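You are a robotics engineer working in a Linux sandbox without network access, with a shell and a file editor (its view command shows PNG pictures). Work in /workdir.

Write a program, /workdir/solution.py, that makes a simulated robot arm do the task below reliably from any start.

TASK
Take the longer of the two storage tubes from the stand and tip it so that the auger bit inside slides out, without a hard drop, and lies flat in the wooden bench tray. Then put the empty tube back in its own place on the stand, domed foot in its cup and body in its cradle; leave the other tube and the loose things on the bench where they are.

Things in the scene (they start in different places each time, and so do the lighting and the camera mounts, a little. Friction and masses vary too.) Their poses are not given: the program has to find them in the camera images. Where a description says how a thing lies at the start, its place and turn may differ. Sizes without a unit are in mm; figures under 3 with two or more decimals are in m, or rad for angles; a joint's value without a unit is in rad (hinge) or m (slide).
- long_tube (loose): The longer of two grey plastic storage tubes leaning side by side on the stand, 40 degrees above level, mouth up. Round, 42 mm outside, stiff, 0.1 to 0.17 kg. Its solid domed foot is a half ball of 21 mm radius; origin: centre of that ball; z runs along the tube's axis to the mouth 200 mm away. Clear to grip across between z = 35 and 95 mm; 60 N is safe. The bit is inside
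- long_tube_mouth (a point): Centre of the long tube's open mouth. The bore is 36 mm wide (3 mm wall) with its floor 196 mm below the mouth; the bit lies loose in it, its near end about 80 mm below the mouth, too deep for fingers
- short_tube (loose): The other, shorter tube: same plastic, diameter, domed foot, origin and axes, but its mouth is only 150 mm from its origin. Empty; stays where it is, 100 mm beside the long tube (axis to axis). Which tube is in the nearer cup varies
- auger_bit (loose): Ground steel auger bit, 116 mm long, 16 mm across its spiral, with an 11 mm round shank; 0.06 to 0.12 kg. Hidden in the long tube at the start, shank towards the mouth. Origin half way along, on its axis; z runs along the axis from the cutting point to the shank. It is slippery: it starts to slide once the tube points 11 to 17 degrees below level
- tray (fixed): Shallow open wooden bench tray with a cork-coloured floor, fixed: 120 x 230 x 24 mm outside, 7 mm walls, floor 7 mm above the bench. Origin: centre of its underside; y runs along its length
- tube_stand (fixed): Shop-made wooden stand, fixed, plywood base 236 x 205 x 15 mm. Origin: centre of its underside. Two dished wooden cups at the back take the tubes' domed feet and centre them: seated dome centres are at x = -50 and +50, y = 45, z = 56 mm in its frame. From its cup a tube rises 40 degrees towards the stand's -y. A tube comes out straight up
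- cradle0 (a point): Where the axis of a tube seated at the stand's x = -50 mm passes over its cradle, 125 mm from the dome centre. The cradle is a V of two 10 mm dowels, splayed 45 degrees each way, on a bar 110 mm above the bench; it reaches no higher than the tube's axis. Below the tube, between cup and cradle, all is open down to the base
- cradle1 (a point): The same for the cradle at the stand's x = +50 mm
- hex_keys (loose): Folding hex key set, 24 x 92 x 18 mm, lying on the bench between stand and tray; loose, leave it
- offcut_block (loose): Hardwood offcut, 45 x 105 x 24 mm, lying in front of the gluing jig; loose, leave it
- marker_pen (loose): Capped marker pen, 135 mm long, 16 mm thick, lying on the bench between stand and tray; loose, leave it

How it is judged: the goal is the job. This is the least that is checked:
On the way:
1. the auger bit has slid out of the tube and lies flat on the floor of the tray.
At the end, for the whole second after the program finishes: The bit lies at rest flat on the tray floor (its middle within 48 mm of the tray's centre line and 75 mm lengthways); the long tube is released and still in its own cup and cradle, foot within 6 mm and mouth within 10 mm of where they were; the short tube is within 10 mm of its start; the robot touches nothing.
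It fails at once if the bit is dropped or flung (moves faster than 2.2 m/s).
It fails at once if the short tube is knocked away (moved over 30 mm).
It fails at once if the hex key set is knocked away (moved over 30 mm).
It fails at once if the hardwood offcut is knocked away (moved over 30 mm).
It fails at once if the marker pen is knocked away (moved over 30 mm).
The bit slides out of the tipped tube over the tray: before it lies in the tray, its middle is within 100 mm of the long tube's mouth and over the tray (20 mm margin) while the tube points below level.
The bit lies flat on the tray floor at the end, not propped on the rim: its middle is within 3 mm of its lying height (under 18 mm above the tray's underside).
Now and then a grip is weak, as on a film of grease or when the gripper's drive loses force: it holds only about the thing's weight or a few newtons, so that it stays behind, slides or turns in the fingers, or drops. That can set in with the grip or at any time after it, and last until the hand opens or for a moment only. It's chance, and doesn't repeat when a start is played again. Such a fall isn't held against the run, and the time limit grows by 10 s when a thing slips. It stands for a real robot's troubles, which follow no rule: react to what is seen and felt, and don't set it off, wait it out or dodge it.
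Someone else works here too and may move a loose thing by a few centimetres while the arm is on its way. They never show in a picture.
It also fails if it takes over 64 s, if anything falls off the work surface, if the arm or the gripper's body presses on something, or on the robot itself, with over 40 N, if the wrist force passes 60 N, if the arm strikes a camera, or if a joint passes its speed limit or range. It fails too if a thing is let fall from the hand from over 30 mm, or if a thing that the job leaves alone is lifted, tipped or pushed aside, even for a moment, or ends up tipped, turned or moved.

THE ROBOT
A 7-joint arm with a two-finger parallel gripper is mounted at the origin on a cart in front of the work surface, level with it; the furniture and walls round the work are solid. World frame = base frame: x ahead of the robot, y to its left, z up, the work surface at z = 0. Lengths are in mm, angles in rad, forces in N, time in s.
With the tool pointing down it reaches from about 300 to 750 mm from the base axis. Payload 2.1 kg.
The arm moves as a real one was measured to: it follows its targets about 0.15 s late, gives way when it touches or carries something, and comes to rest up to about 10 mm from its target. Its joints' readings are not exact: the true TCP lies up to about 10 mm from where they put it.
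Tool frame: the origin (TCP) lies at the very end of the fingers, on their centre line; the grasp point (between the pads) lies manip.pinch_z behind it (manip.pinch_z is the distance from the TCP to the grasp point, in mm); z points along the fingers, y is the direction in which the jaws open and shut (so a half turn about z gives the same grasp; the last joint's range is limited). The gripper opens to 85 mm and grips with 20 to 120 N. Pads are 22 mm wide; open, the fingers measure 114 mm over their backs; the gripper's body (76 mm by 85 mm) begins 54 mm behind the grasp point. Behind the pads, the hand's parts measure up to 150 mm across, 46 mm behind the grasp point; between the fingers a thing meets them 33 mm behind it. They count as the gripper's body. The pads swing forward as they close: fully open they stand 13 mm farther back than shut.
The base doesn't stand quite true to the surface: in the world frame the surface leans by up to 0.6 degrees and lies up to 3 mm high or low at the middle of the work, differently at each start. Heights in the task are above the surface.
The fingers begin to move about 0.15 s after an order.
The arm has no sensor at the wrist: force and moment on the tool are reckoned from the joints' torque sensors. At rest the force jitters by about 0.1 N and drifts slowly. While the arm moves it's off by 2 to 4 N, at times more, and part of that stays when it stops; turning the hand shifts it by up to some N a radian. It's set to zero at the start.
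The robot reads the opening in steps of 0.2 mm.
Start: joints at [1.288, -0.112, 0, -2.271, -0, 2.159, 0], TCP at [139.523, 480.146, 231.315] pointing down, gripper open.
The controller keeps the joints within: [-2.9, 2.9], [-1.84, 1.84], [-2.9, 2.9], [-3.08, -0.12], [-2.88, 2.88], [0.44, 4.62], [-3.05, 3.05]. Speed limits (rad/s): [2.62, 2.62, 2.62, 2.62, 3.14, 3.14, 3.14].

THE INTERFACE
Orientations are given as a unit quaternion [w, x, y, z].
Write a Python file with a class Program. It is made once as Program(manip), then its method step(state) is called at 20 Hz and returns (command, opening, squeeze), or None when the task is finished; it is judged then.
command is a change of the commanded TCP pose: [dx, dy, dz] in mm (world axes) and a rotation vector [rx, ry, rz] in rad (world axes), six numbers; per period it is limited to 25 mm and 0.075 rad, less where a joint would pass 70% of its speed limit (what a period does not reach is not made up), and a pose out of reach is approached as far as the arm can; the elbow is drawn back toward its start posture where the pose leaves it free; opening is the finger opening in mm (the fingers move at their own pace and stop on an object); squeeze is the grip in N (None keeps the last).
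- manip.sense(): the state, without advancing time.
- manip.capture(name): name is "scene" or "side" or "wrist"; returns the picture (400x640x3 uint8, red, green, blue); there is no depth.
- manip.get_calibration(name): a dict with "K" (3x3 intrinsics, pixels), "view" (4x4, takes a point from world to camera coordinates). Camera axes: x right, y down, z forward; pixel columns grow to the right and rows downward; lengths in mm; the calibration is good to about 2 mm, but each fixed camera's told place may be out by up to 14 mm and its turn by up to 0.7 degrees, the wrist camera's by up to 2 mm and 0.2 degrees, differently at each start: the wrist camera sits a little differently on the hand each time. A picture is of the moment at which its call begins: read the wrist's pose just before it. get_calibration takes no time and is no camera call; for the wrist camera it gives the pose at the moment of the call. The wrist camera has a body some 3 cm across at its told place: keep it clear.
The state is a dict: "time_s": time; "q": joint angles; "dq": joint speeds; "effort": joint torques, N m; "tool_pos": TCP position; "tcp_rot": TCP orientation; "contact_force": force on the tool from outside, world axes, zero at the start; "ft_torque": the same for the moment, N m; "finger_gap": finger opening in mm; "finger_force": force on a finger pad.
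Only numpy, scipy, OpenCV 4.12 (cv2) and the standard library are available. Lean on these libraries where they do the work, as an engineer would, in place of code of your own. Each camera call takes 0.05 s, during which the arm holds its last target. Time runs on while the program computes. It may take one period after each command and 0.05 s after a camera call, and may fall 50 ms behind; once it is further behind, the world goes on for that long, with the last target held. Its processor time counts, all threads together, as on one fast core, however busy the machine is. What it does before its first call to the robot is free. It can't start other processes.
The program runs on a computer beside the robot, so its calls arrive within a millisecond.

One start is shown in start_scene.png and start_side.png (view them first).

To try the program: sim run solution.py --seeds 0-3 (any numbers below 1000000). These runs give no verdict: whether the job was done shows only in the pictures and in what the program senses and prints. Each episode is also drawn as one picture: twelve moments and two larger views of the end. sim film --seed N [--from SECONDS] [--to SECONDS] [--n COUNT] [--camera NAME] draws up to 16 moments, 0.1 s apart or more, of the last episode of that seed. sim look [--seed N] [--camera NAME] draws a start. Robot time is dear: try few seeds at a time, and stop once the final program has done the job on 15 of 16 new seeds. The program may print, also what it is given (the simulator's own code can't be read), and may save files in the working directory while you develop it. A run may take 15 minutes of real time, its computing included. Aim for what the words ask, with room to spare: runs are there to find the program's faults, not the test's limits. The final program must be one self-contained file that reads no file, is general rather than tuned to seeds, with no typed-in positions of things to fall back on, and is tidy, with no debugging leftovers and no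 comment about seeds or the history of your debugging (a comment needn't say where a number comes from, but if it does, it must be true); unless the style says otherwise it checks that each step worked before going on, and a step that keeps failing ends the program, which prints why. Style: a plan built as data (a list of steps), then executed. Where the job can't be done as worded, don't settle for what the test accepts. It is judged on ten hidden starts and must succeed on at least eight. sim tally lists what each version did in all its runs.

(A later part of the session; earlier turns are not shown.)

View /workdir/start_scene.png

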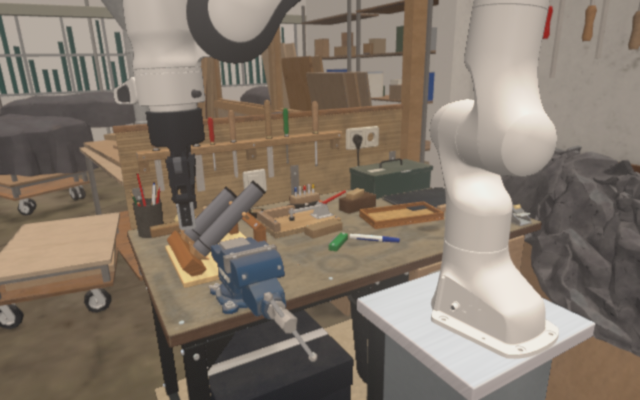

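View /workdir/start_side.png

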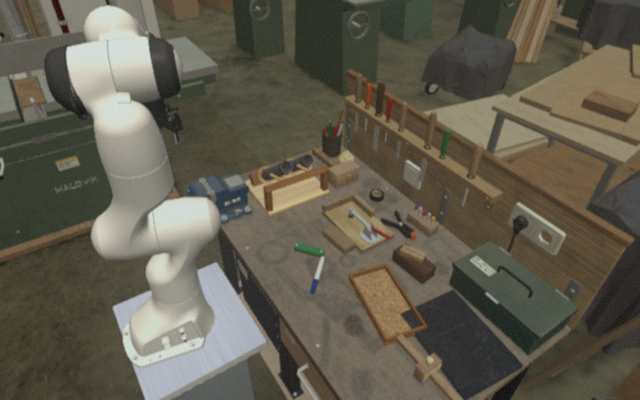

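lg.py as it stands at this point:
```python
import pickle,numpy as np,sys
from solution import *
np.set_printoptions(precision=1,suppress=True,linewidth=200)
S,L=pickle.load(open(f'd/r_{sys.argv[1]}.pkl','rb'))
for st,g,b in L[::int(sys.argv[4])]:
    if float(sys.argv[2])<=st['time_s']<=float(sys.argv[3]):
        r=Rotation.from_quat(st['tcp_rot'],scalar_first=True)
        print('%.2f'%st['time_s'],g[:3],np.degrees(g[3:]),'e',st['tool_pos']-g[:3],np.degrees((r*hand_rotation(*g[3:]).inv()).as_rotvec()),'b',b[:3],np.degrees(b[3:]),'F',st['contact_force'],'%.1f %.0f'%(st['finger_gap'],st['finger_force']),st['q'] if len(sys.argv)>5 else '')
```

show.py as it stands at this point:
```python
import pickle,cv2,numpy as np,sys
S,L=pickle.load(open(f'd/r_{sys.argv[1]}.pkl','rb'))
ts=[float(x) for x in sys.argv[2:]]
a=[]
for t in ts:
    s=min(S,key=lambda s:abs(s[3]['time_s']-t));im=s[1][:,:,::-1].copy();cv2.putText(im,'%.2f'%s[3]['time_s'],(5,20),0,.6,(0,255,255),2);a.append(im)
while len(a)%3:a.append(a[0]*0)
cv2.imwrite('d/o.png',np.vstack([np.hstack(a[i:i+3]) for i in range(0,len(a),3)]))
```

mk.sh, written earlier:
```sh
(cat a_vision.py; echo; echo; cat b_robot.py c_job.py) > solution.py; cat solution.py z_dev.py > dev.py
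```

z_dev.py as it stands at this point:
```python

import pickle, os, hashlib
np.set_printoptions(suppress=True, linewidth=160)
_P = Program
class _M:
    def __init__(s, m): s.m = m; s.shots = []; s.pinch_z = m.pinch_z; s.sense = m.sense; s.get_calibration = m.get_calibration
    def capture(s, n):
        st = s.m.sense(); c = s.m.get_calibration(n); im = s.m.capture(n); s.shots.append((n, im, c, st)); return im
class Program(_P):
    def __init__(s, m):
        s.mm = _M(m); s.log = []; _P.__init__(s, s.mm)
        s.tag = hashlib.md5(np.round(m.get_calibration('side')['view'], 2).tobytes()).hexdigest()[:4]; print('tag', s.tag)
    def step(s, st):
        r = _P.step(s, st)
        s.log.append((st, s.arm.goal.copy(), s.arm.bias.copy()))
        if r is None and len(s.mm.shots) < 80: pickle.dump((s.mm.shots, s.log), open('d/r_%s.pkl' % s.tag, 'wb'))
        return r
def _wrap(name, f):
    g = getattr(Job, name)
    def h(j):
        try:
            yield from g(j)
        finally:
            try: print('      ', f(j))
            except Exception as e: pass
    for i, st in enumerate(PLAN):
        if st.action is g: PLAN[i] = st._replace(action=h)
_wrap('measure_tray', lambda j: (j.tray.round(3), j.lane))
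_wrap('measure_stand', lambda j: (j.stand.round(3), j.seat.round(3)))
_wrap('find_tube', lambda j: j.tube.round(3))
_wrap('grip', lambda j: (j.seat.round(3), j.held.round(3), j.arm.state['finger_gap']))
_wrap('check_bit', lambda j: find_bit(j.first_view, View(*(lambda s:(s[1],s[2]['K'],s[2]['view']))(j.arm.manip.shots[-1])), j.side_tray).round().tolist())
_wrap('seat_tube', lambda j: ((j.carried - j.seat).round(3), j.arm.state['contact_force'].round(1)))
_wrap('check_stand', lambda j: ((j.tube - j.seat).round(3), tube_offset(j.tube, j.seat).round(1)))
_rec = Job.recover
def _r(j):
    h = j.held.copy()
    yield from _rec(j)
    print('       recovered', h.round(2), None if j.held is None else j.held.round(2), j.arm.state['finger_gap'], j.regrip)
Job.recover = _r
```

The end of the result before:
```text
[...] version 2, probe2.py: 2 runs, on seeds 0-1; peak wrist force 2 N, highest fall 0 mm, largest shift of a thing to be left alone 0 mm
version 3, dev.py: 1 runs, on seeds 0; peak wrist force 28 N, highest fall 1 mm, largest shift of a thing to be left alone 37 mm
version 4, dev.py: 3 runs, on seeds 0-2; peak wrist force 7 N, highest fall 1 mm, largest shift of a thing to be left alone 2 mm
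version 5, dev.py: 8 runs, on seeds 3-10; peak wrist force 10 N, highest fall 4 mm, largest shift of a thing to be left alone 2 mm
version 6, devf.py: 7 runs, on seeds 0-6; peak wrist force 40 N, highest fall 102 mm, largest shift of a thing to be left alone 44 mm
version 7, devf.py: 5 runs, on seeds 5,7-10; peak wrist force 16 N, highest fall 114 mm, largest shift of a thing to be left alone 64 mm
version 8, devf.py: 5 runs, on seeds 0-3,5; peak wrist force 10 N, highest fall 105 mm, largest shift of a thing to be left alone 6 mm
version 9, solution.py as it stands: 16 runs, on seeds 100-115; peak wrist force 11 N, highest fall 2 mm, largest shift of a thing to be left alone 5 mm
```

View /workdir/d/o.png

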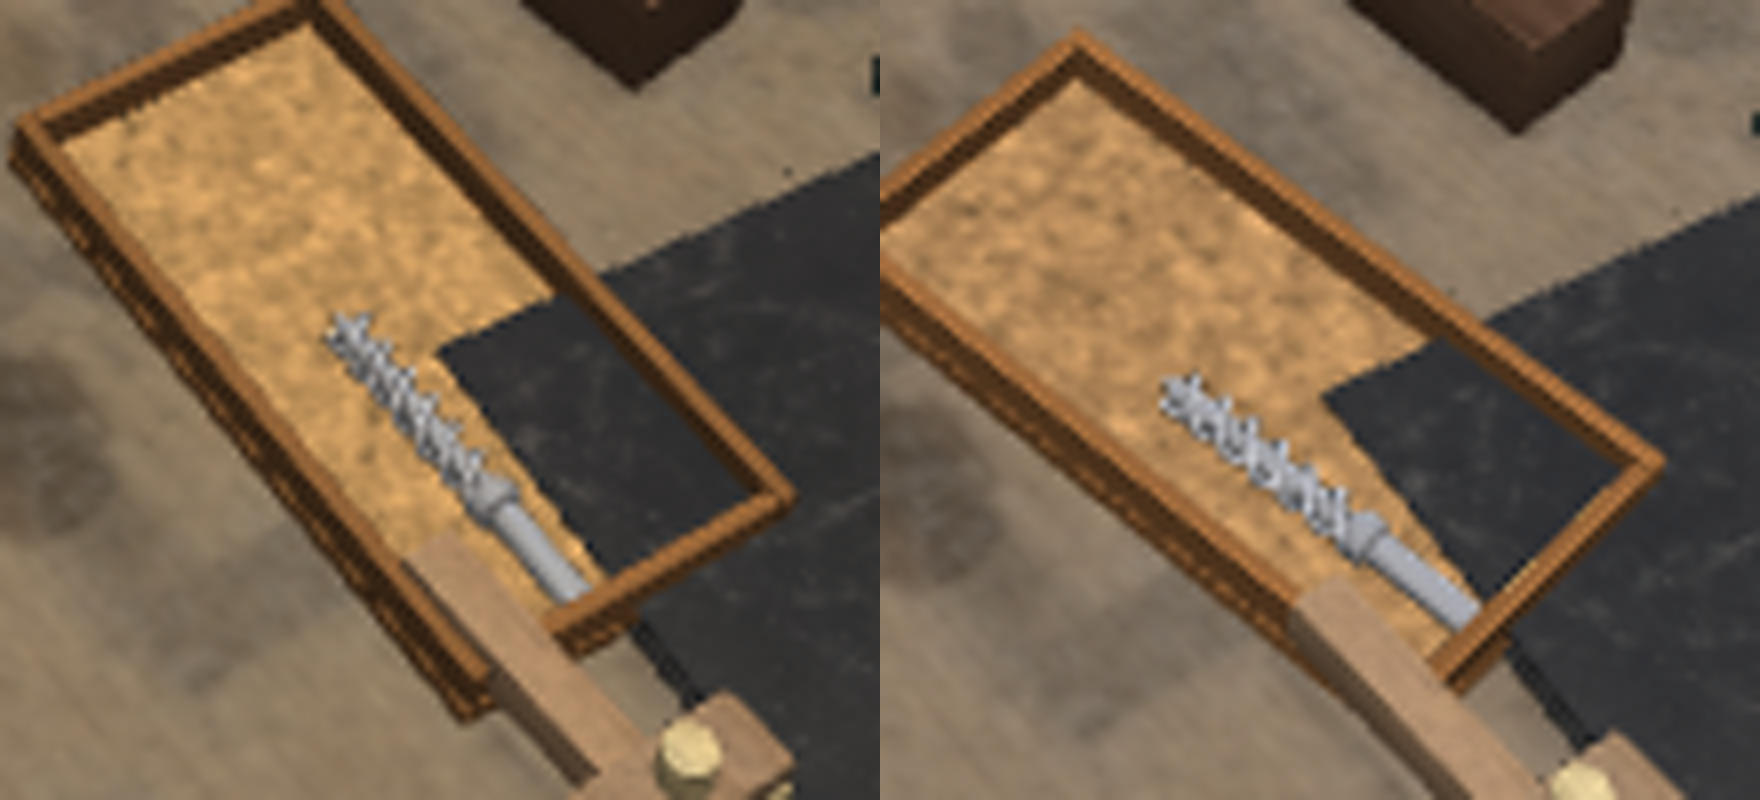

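```bash
cd /workdir; mkdir -p d/c; for s in $(seq 100 115); do p=$(sim film --seed $s --from 0 --to 32.5 --n 2 --camera side | awk '{print $2}'); cp $p d/c/$s.png; done; python3 -c "
import cv2;print(cv2.imread('d/c/100.png').shape)"
```

View /workdir/d/c/106.png

```text
(450, 1200, 3)
```

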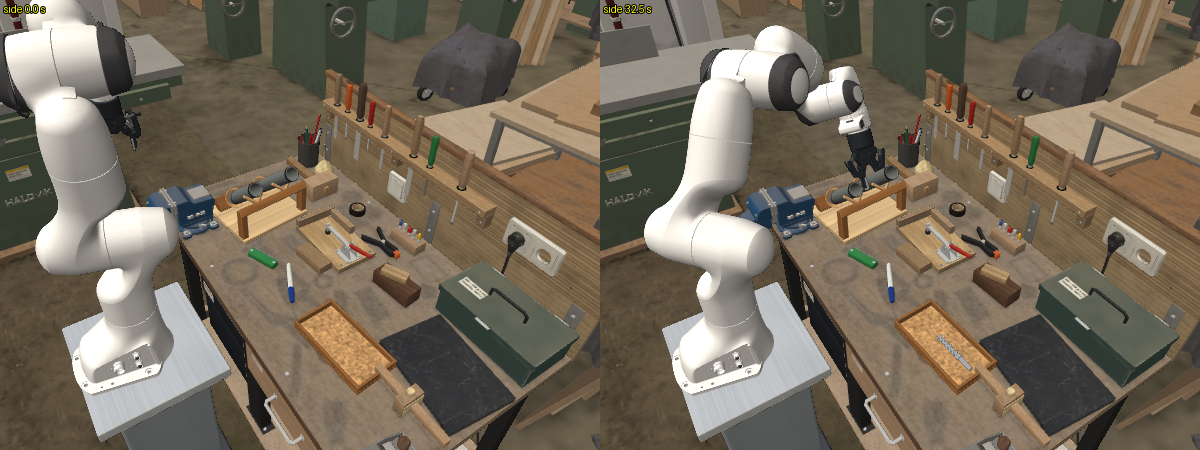

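```bash
cd /workdir; python3 - <<'E'
import cv2,numpy as np
a=[]
for s in range(100,116):
    im=cv2.imread(f'd/c/{s}.png');A,B=im[150:330,190:400].astype(int),im[150:330,790:1000].astype(int)
    d=np.clip(np.abs(A-B).max(2)*5,0,255);c=(A*.45).astype(np.uint8);c[...,2]=np.maximum(c[...,2],d);c[...,1]=np.maximum(c[...,1],d)
    c=cv2.resize(c,None,fx=2.2,fy=2.2,interpolation=cv2.INTER_NEAREST);cv2.putText(c,str(s),(5,385),0,.7,(255,255,255),2);a.append(c)
cv2.imwrite('d/o.png',np.vstack([np.hstack(a[i:i+4]) for i in range(0,16,4)]))
E
```

View /workdir/d/o.png

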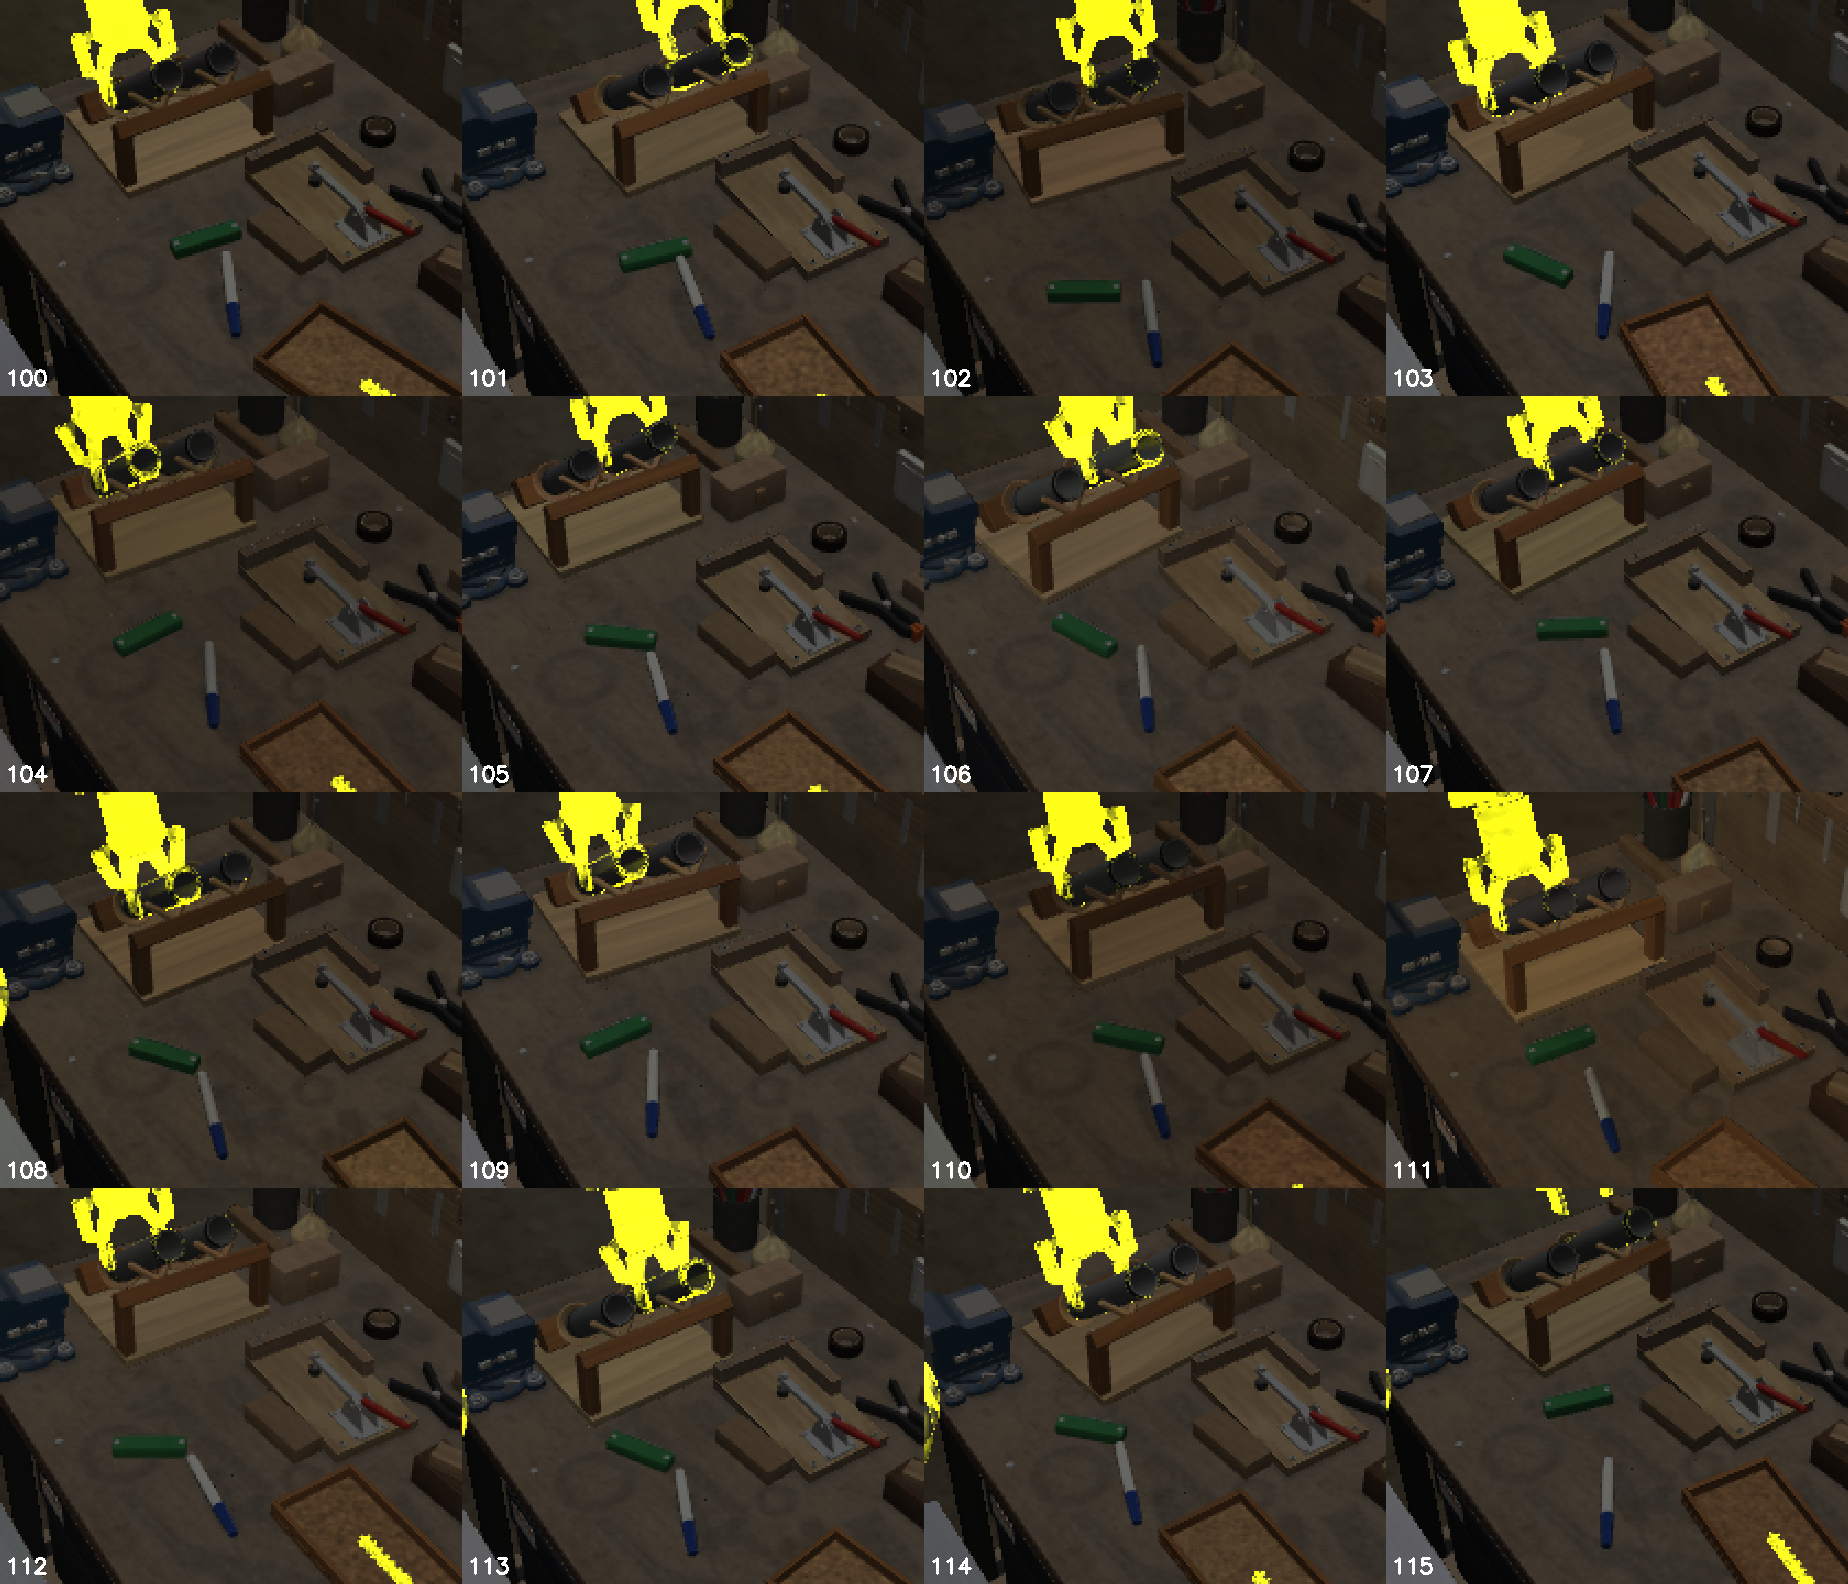

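```bash
cd /workdir; for s in $(seq 100 115); do T=$(cat f1.txt f2.txt | grep "^seed $s: ran" | sed 's/.*ran (\([0-9.]*\) s.*/\1/'); p=$(sim film --seed $s --from 0 --to $T --n 2 --camera scene | awk '{print $2}'); cp $p d/c/s$s.png; done; python3 - <<'E'
import cv2,numpy as np
a=[]
for s in range(100,116):
    im=cv2.imread(f'd/c/s{s}.png');A,B=im[180:310,140:290].astype(int),im[180:310,740:890].astype(int)
    d=np.clip(np.abs(A-B).max(2)*5,0,255);c=(B*.7).astype(np.uint8);c[...,2]=np.maximum(c[...,2],d);c[...,1]=np.maximum(c[...,1],d)
    c=cv2.resize(c,None,fx=3,fy=3,interpolation=cv2.INTER_NEAREST);cv2.putText(c,str(s),(5,385),0,.7,(255,255,255),2);a.append(c)
cv2.imwrite('d/o.png',np.vstack([np.hstack(a[i:i+4]) for i in range(0,16,4)]))
E
```

View /workdir/d/o.png

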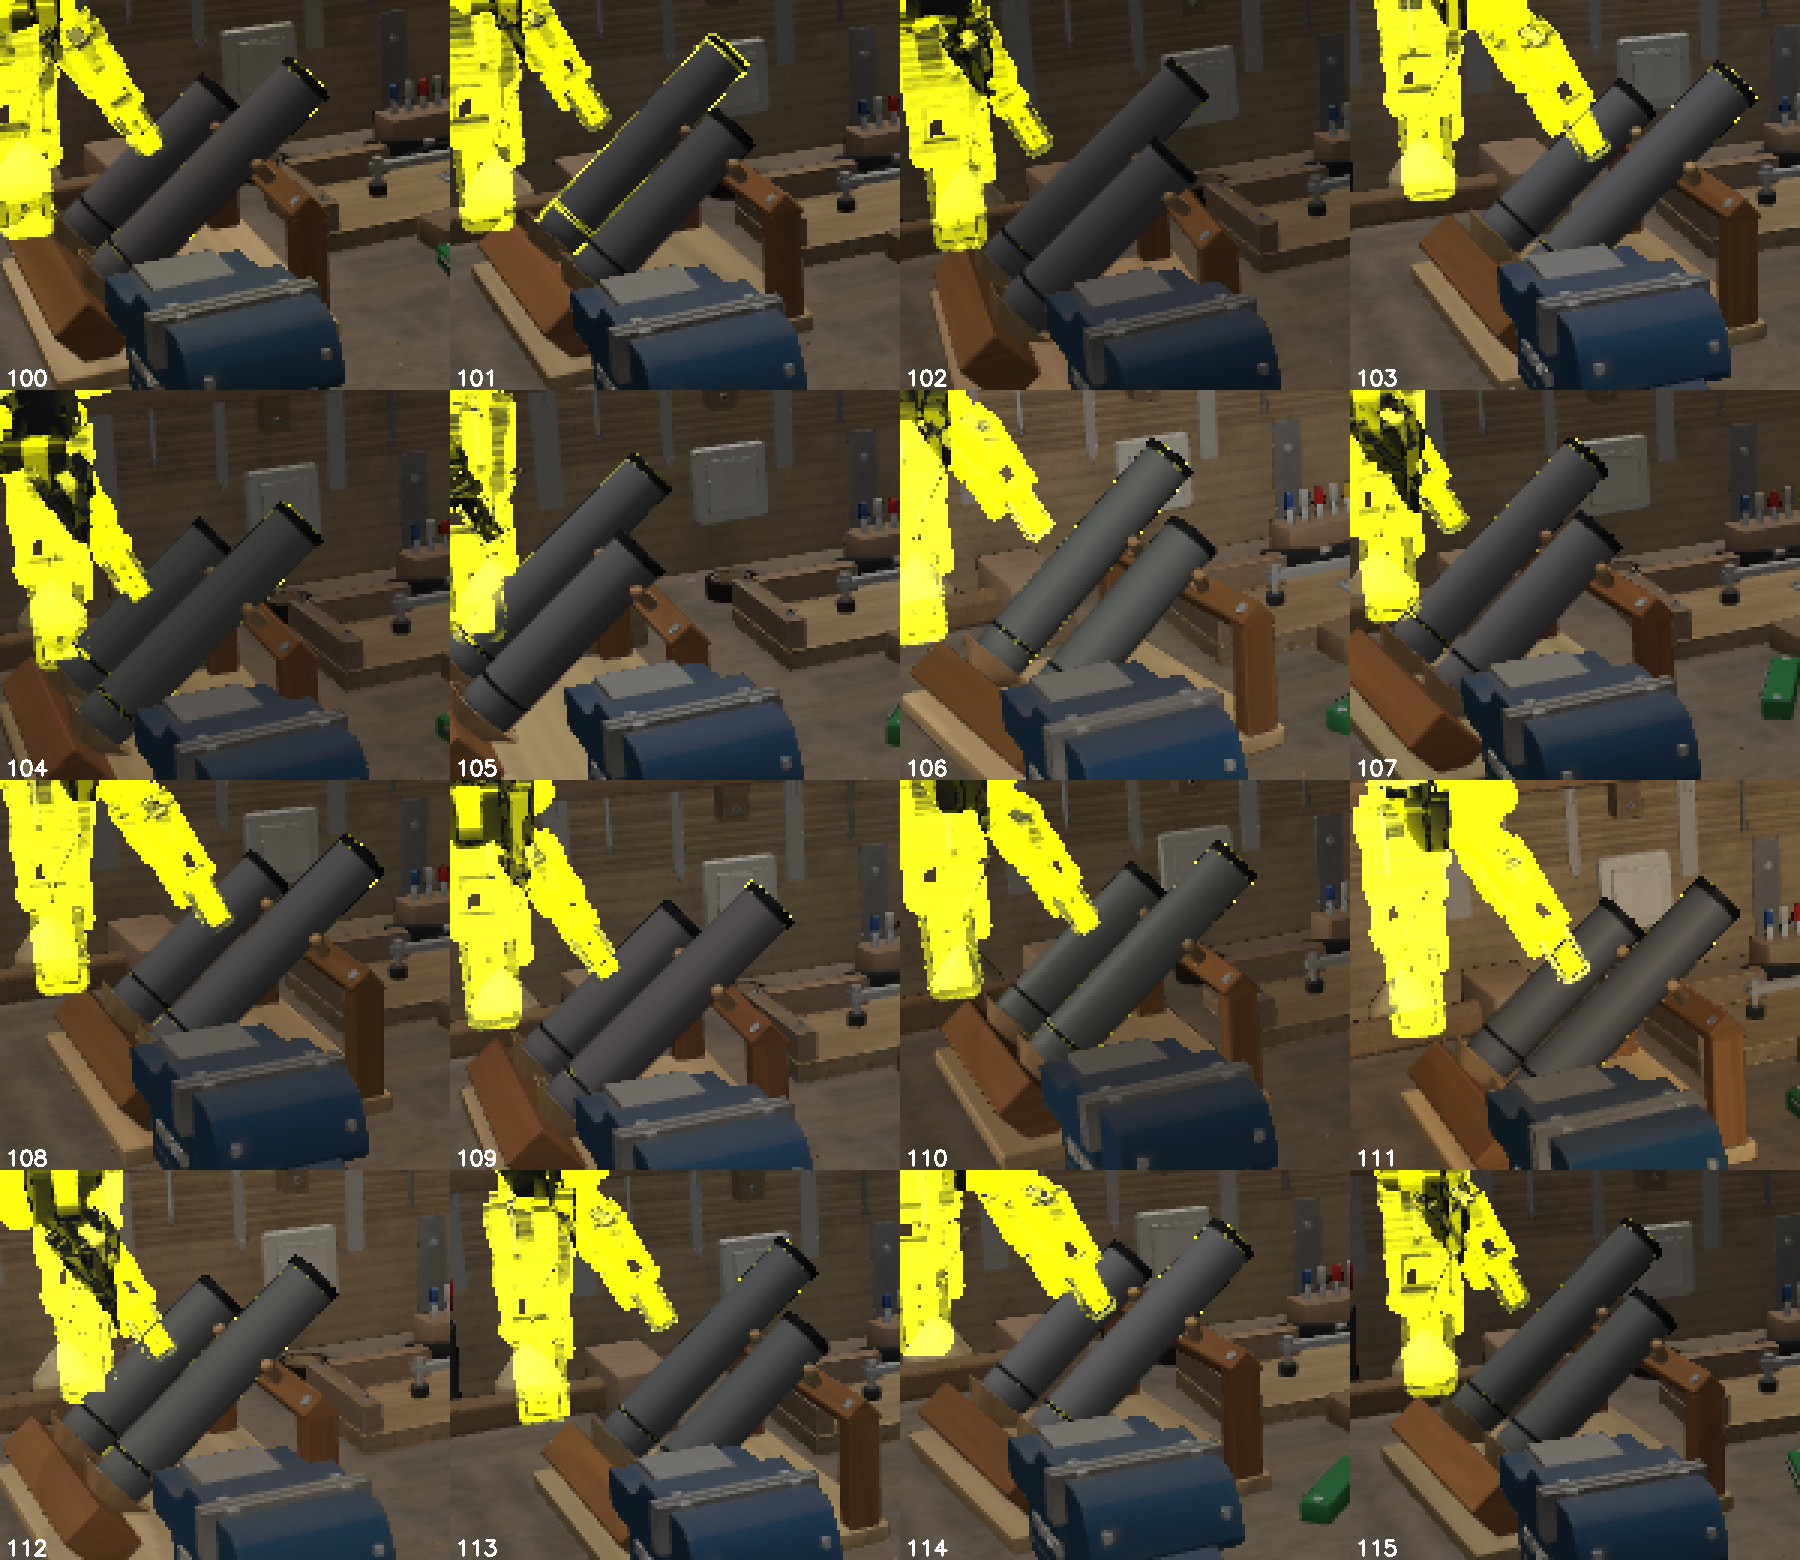

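```bash
cd /workdir; sed -i 's/len(s.mm.shots) < 80/len(s.mm.shots) < 84/' z_dev.py; sh mk.sh; sim run dev.py --seeds 101 | tee o.txt | tail -22; t=$(grep tag o.txt | awk '{print $2}'); python3 lg.py $t 27.5 33 2 q; python3 show.py $t 11.7 12.4 29.6 30.3 31 33
```

View /workdir/d/o.png

```text
  printed:
    tag c654
      0.0 s  survey
      0.2 s  measure tray
           (array([ 432.877, -232.733,    0.821,   -0.007,   -0.016,   -0.001]), np.float64(0.0))
      4.6 s  measure stand
           (array([537.66 , 298.107,   0.552,   0.015,  -0.004,  -0.021]), array([585.821, 344.082,  57.366,  -1.573,   0.702]))
      7.0 s  grip
           (array([582.749, 347.707,  58.341,  -1.576,   0.702]), array([-69.411,   0.807,   0.167,  -0.006,   0.245]), 40.160000000000004)
     12.8 s  carry to tray
     18.5 s  pour
     23.6 s  check bit
           [[3.0, -99.0], [2.0, 17.0]]
     24.8 s  carry to stand
     28.5 s  seat tube
           (array([ 0.509,  0.334,  0.048, -0.016,  0.005]), array([-0.2, -3.9,  0.8]))
     31.0 s  let go
     32.9 s  check stand
           (array([ 0.731, -1.122, -0.368, -0.001,  0.013]), np.float64(1.4))
     33.1 s  Done: the bit lies in the tray and the tube is back on the stand.
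seed 101 drawn, picture: /workdir/pics/film_54_101.png
1 run
27.54 [581.9 275.8 155.8] [-90.   16.1] e [-3.8  0.9 18.8] [7.2 0.2 0.1] b [ 4.1 -2.7  3.3] [-0.5 -0.1 -0.7] F [ 1.5 -3.4 -2.2] 40.2 61 [ 0.3  0.4  0.2 -1.7 -0.2  2.   2.2]
27.64 [581.9 275.7 145.3] [-90.   19.5] e [-4.5  1.8 20.2] [8.3 0.4 0.2] b [ 4.1 -2.7  3.3] [-0.5 -0.1 -0.7] F [ 1.6 -3.9 -1.3] 40.2 61 [ 0.4  0.5  0.2 -1.7 -0.3  2.   2.2]
27.79 [581.9 275.5 135.1] [-90.   22.7] e [-5.2  1.3 14.4] [7.2 0.6 0.2] b [ 4.1 -2.7  3.3] [-0.5 -0.1 -0.7] F [ 1.9 -2.7 -0.1] 40.2 61 [ 0.4  0.5  0.1 -1.6 -0.3  2.   2.3]
27.89 [581.9 275.4 127.6] [-90.  25.] e [-4.9  2.5 12.3] [7.2 0.7 0.2] b [ 4.1 -2.7  3.3] [-0.5 -0.1 -0.7] F [ 1.  -2.1 -2.2] 40.2 61 [ 0.4  0.5  0.1 -1.6 -0.3  1.9  2.3]
27.99 [581.9 275.4 124.3] [-90.   26.1] e [-4.6  1.6  7.9] [5.7 0.8 0.2] b [ 4.4 -2.9  3.5] [-0.7 -0.1 -0.7] F [ 1.4 -4.2  0.7] 40.2 61 [ 0.5  0.6  0.1 -1.6 -0.4  1.9  2.3]
28.14 [581.9 275.4 123.9] [-90.   26.2] e [-3.6  1.9 -1.8] [2.9 0.8 0.2] b [ 5.  -3.1  4.5] [-0.9 -0.3 -0.7] F [ 0.6 -3.4 -0.9] 40.2 61 [ 0.5  0.6  0.1 -1.5 -0.4  1.9  2.3]
28.24 [581.9 275.4 123.9] [-90.   26.2] e [-1.9  1.8 -3.8] [1.9 0.7 0.2] b [ 5.8 -3.7  6. ] [-1.5 -0.5 -0.8] F [ 1.9 -3.2 -1.3] 40.2 61 [ 0.5  0.6  0.1 -1.5 -0.4  1.9  2.3]
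28.34 [581.9 275.4 123.9] [-90.   26.2] e [ 0.3  0.6 -1.9] [1.3 0.5 0. ] b [ 5.9 -4.   6.8] [-1.9 -0.6 -0.8] F [ 1.2 -2.6 -1.7] 40.2 61 [ 0.5  0.6  0.1 -1.5 -0.4  1.9  2.3]
28.49 [581.9 275.4 123.9] [-90.   26.2] e [ 2.2 -0.9  2.6] [ 0.6  0.1 -0.2] b [ 5.4 -3.8  6.4] [-2.1 -0.7 -0.7] F [ 0.5 -2.  -1.1] 40.2 61 [ 0.6  0.6  0.  -1.5 -0.4  1.8  2.3]
28.59 [581.9 275.5 123.1] [-90.   26.2] e [ 1.9 -1.2  4.2] [ 0.3  0.1 -0.1] b [ 5.1 -3.7  5.8] [-2.1 -0.7 -0.7] F [ 1.4 -2.6 -2.5] 40.2 61 [ 0.6  0.6  0.  -1.5 -0.4  1.8  2.3]
28.74 [581.9 276.  120.4] [-90.   26.2] e [ 1.4 -1.8  6. ] [-0.2 -0.   0. ] b [ 4.8 -3.5  5.4] [-2.1 -0.7 -0.7] F [ 1.8 -3.2 -2.1] 40.2 61 [ 0.6  0.6  0.  -1.5 -0.4  1.8  2.3]
28.84 [581.9 276.9 115.8] [-90.   26.2] e [ 1.2 -3.   9.5] [-0.5 -0.1  0.1] b [ 4.6 -3.3  5. ] [-2.1 -0.7 -0.7] F [ 0.9 -3.  -1.4] 40.2 61 [ 0.6  0.6  0.  -1.5 -0.4  1.8  2.3]
28.94 [581.9 277.9 110.4] [-90.   26.2] e [ 0.8 -4.7 12.9] [-0.8 -0.   0.1] b [ 4.5 -2.9  4.6] [-2.  -0.7 -0.7] F [ 0.4 -4.3 -1.3] 40.2 61 [ 0.6  0.6 -0.  -1.5 -0.4  1.8  2.3]
29.09 [581.9 278.9 105.4] [-90.   26.2] e [-0.9 -6.5 12. ] [-1.3  0.2  0. ] b [ 4.6 -2.2  4.4] [-1.8 -0.7 -0.8] F [ 0.4 -3.1 -1. ] 40.2 61 [ 0.6  0.7 -0.  -1.5 -0.4  1.8  2.3]
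29.19 [581.9 279.8 101.5] [-90.   26.2] e [-1.9 -7.5 12. ] [-1.6  0.3  0. ] b [ 4.8 -1.3  3.9] [-1.5 -0.8 -0.8] F [ 0.4 -4.1  0.7] 40.2 61 [ 0.6  0.7 -0.  -1.5 -0.4  1.8  2.3]
29.34 [581.9 280.5  98.6] [-90.   26.2] e [-2.1 -7.7  9.3] [-2.   0.4  0. ] b [ 5.2 -0.4  3.4] [-1.2 -0.8 -0.8] F [-0.2 -3.  -0.2] 40.2 61 [ 0.6  0.7 -0.  -1.5 -0.4  1.8  2.3]
29.44 [581.9 281.3  95.9] [-90.   26.2] e [-1.5 -7.6  9. ] [-2.   0.3  0.1] b [5.4 0.6 2.9] [-1.  -0.9 -0.8] F [-1.4 -2.1 -1.4] 40.2 61 [ 0.6  0.7 -0.  -1.5 -0.4  1.8  2.3]
29.54 [581.9 282.1  93.5] [-90.   26.2] e [-0.9 -7.1  9. ] [-1.8  0.2  0.1] b [5.6 1.5 2.3] [-0.7 -0.9 -0.8] F [-0.2 -3.1 -0.7] 40.2 61 [ 0.6  0.7 -0.  -1.5 -0.4  1.9  2.3]
29.69 [581.9 283.1  91.5] [-90.   26.2] e [-0.6 -5.8  6.9] [-1.4  0.1  0.1] b [5.7 2.3 1.8] [-0.4 -0.9 -0.8] F [ 0.8 -2.  -0.5] 40.2 61 [ 0.6  0.7 -0.  -1.5 -0.4  1.9  2.3]
29.79 [581.9 284.4  90.1] [-90.   26.2] e [-0.5 -5.8  6.1] [-1.2  0.1  0. ] b [5.8 2.8 1.4] [-0.2 -0.9 -0.8] F [ 1.1 -3.5 -1.2] 40.2 61 [ 0.6  0.7 -0.  -1.5 -0.4  1.9  2.3]
29.89 [581.9 285.6  88.9] [-90.   26.2] e [-0.4 -5.6  5.3] [-1.   0.1 -0. ] b [5.9 3.4 0.9] [-0.1 -1.  -0.8] F [ 1.8 -3.3  0.3] 40.2 61 [ 0.6  0.7 -0.  -1.5 -0.4  1.9  2.3]
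30.04 [581.9 286.5  88.2] [-90.   26.2] e [-0.4 -4.   3.8] [-0.7  0.  -0. ] b [5.9 3.7 0.6] [ 0.1 -1.  -0.8] F [ 2.7 -3.4 -0.7] 40.2 61 [ 0.6  0.7 -0.  -1.5 -0.4  1.9  2.3]
30.14 [581.9 286.8  87.9] [-90.   26.2] e [-0.4 -3.   3.1] [-0.6 -0.  -0.1] b [6.  4.  0.3] [ 0.2 -1.  -0.8] F [ 2.2 -4.  -0.9] 40.2 61 [ 0.6  0.7 -0.1 -1.5 -0.4  1.9  2.3]
30.29 [581.9 286.9  87.9] [-90.   26.2] e [-0.2 -1.6  1.9] [-0.5 -0.1 -0.2] b [6.  4.2 0. ] [ 0.2 -1.  -0.8] F [ 1.1 -3.  -1.3] 40.2 61 [ 0.6  0.7 -0.1 -1.5 -0.4  1.9  2.3]
30.39 [581.9 286.9  87.9] [-90.   26.2] e [-0.1 -1.3  1.5] [-0.4 -0.1 -0.2] b [ 6.1  4.6 -0.5] [ 0.4 -0.9 -0.7] F [ 0.7 -2.1 -1.1] 40.2 61 [ 0.6  0.7 -0.1 -1.5 -0.4  1.9  2.3]
30.49 [581.9 286.9  87.9] [-90.   26.2] e [ 0.  -1.2  1.5] [-0.4 -0.1 -0.3] b [ 6.1  5.  -0.9] [ 0.5 -0.9 -0.6] F [ 0.3 -2.  -0.8] 40.2 61 [ 0.6  0.7 -0.1 -1.5 -0.4  1.9  2.3]
30.64 [581.9 286.9  87.9] [-90.   26.2] e [-0.1 -1.1  1.5] [-0.3 -0.1 -0.5] b [ 6.1  5.3 -1.4] [ 0.6 -0.9 -0.5] F [ 0.5 -2.3 -0. ] 40.2 61 [ 0.7  0.7 -0.1 -1.5 -0.4  1.9  2.3]
30.74 [581.9 286.9  87.9] [-90.   26.2] e [-0.1 -1.1  1.4] [-0.3 -0.1 -0.5] b [ 6.1  5.6 -1.8] [ 0.7 -0.8 -0.3] F [ 0.5 -2.9  0.2] 40.2 61 [ 0.7  0.7 -0.1 -1.5 -0.4  1.9  2.3]
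30.84 [581.9 286.9  87.9] [-90.   26.2] e [-0.2 -1.1  1.4] [-0.3 -0.1 -0.6] b [ 6.2  6.  -2.3] [ 0.8 -0.8 -0.1] F [ 0.6 -3.   0.7] 40.2 61 [ 0.7  0.7 -0.1 -1.5 -0.3  1.9  2.3]
30.99 [581.9 286.9  87.9] [-90.   26.2] e [-0.3 -1.   1.4] [-0.3 -0.2 -0.7] b [ 6.3  6.3 -2.7] [ 0.9 -0.7  0.1] F [ 0.1 -3.5  0.8] 40.2 61 [ 0.7  0.7 -0.1 -1.5 -0.3  1.9  2.3]
31.09 [581.9 286.9  87.9] [-90.   26.2] e [-0.3 -1.   1.4] [-0.3 -0.2 -0.7] b [ 6.3  6.3 -2.7] [ 0.9 -0.7  0.1] F [-0.  -4.1  1. ] 40.2 61 [ 0.7  0.7 -0.1 -1.5 -0.3  1.9  2.3]
31.19 [581.9 286.9  87.9] [-90.   26.2] e [-0.2 -1.   1.3] [-0.3 -0.2 -0.6] b [ 6.3  6.3 -2.7] [ 0.9 -0.7  0.1] F [ 0.4 -4.3  0.9] 40.2 61 [ 0.7  0.7 -0.1 -1.5 -0.3  1.9  2.3]
31.29 [581.9 286.9  87.9] [-90.   26.2] e [0.7 0.5 0.8] [-0.  -0.3 -0.5] b [ 6.3  6.3 -2.7] [ 0.9 -0.7  0.1] F [ 1.4 -0.5  0.3] 53.3 0 [ 0.7  0.7 -0.1 -1.5 -0.3  1.9  2.3]
31.39 [581.9 286.9  87.9] [-90.   26.2] e [1.  1.5 0.6] [ 0.1 -0.5 -0.5] b [ 6.3  6.3 -2.7] [ 0.9 -0.7  0.1] F [ 1.9 -0.5  0.3] 67.8 0 [ 0.7  0.7 -0.1 -1.5 -0.3  1.9  2.3]
31.49 [581.9 286.9  87.9] [-90.   26.2] e [1.1 1.7 0.6] [ 0.1 -0.5 -0.5] b [ 6.3  6.3 -2.7] [ 0.9 -0.7  0.1] F [ 1.3 -0.7  0.3] 69.9 0 [ 0.7  0.7 -0.1 -1.5 -0.3  1.9  2.3]
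31.59 [581.9 286.9  87.9] [-90.   26.2] e [1.2 1.7 0.6] [ 0.1 -0.5 -0.5] b [ 6.2  6.2 -2.8] [ 0.9 -0.7  0.1] F [ 1.4 -1.2  0.6] 69.9 0 [ 0.7  0.7 -0.1 -1.5 -0.3  1.9  2.3]
31.69 [581.9 287.2  88.5] [-90.   26.2] e [1.3 1.2 0. ] [ 0.1 -0.5 -0.5] b [ 6.   5.9 -2.9] [ 0.9 -0.6  0.2] F [ 1.6 -1.3  0.7] 69.9 0 [ 0.7  0.7 -0.1 -1.5 -0.3  1.9  2.3]
31.79 [581.9 288.4  91. ] [-90.   26.2] e [ 1.2 -0.  -2.5] [ 0.1 -0.5 -0.5] b [ 5.8  5.7 -3. ] [ 0.8 -0.5  0.3] F [ 1.7 -1.7  0.8] 69.9 0 [ 0.7  0.7 -0.1 -1.5 -0.3  1.9  2.3]
31.89 [581.9 290.5  95.3] [-90.   26.2] e [ 1.1 -2.  -6.6] [ 0.1 -0.4 -0.4] b [ 5.6  5.5 -3. ] [ 0.8 -0.4  0.4] F [ 1.2 -2.   0.7] 69.9 0 [ 0.7  0.7 -0.1 -1.5 -0.3  1.9  2.3]
31.99 [581.9 292.9 100.2] [-90.   26.2] e [  1.5  -3.3 -10.7] [ 0.2 -0.5 -0.3] b [ 5.4  5.3 -2.9] [ 0.8 -0.4  0.4] F [ 2.1 -1.8  0.5] 69.9 0 [ 0.7  0.7 -0.1 -1.5 -0.3  1.9  2.3]
32.09 [581.9 295.4 105.3] [-90.   26.2] e [  3.1  -2.7 -13.2] [ 0.4 -0.7 -0.1] b [ 5.   5.  -2.4] [ 0.7 -0.3  0.5] F [ 1.5 -2.5  0.9] 69.9 0 [ 0.7  0.7 -0.1 -1.5 -0.3  1.9  2.3]
32.19 [581.9 298.5 111.5] [-90.   26.2] e [  5.5  -1.5 -15.7] [ 0.8 -1.1  0.2] b [ 4.2  4.4 -1.8] [ 0.6 -0.1  0.4] F [ 0.7 -3.3 -0.5] 69.9 0 [ 0.7  0.7 -0.1 -1.5 -0.3  1.9  2.3]
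32.29 [581.9 302.4 119.5] [-90.   26.2] e [  7.3  -1.8 -19.4] [ 1.  -1.3  0.4] b [ 3.7  4.  -1.4] [ 0.5 -0.   0.4] F [ 1.5 -2.7  1.1] 69.9 0 [ 0.7  0.7 -0.1 -1.4 -0.3  1.9  2.3]
32.39 [581.9 307.  128.7] [-90.   26.2] e [  7.7  -3.4 -22.9] [ 1.  -1.3  0.4] b [ 3.7  4.  -1.4] [ 0.5 -0.   0.4] F [ 0.5 -3.3  0.8] 69.9 0 [ 0.7  0.7 -0.1 -1.4 -0.3  1.9  2.3]
32.49 [581.9 311.6 138. ] [-90.   26.2] e [  7.8  -4.1 -24.3] [ 0.9 -1.2  0.4] b [ 3.7  4.  -1.4] [ 0.5 -0.   0.4] F [-0.1 -1.8  0.5] 69.9 0 [ 0.7  0.7 -0.1 -1.4 -0.3  1.9  2.3]
32.59 [581.9 315.3 145.6] [-90.   26.2] e [  7.8  -3.1 -22.3] [ 0.9 -1.3  0.4] b [ 3.7  4.  -1.4] [ 0.5 -0.   0.4] F [ 0.2 -2.9 -1. ] 69.9 0 [ 0.7  0.7 -0.1 -1.4 -0.3  1.8  2.3]
32.69 [581.9 317.3 149.7] [-90.   26.2] e [  7.5  -0.4 -16.2] [ 0.9 -1.3  0.5] b [ 3.1  3.6 -1. ] [0.5 0.1 0.4] F [ 1.1 -3.   0.7] 69.9 0 [ 0.7  0.7 -0.1 -1.4 -0.3  1.8  2.3]
32.79 [582.  317.8 150.7] [-90.   26.2] e [ 7.2  3.  -8.8] [ 0.9 -1.3  0.4] b [ 1.9  2.7 -0.4] [0.3 0.3 0.3] F [ 0.6 -2.1 -0.1] 69.9 0 [ 0.7  0.7 -0.1 -1.3 -0.3  1.8  2.3]
32.89 [582.  317.8 150.7] [-90.   26.2] e [ 6.3  4.4 -4.1] [ 0.8 -1.1  0.4] b [0.4 1.5 0.4] [0.1 0.6 0.2] F [ 1.4 -0.8  1.2] 69.9 0 [ 0.7  0.7 -0.1 -1.3 -0.3  1.8  2.3]
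32.99 [582.  317.8 150.7] [-90.   26.2] e [ 5.1  3.6 -2.8] [ 0.6 -0.8  0.3] b [-1.4  0.3  1.3] [-0.1  0.8  0.1] F [ 1.  -2.1 -0.2] 69.9 0 [ 0.7  0.7 -0.1 -1.3 -0.3  1.8  2.3]
```

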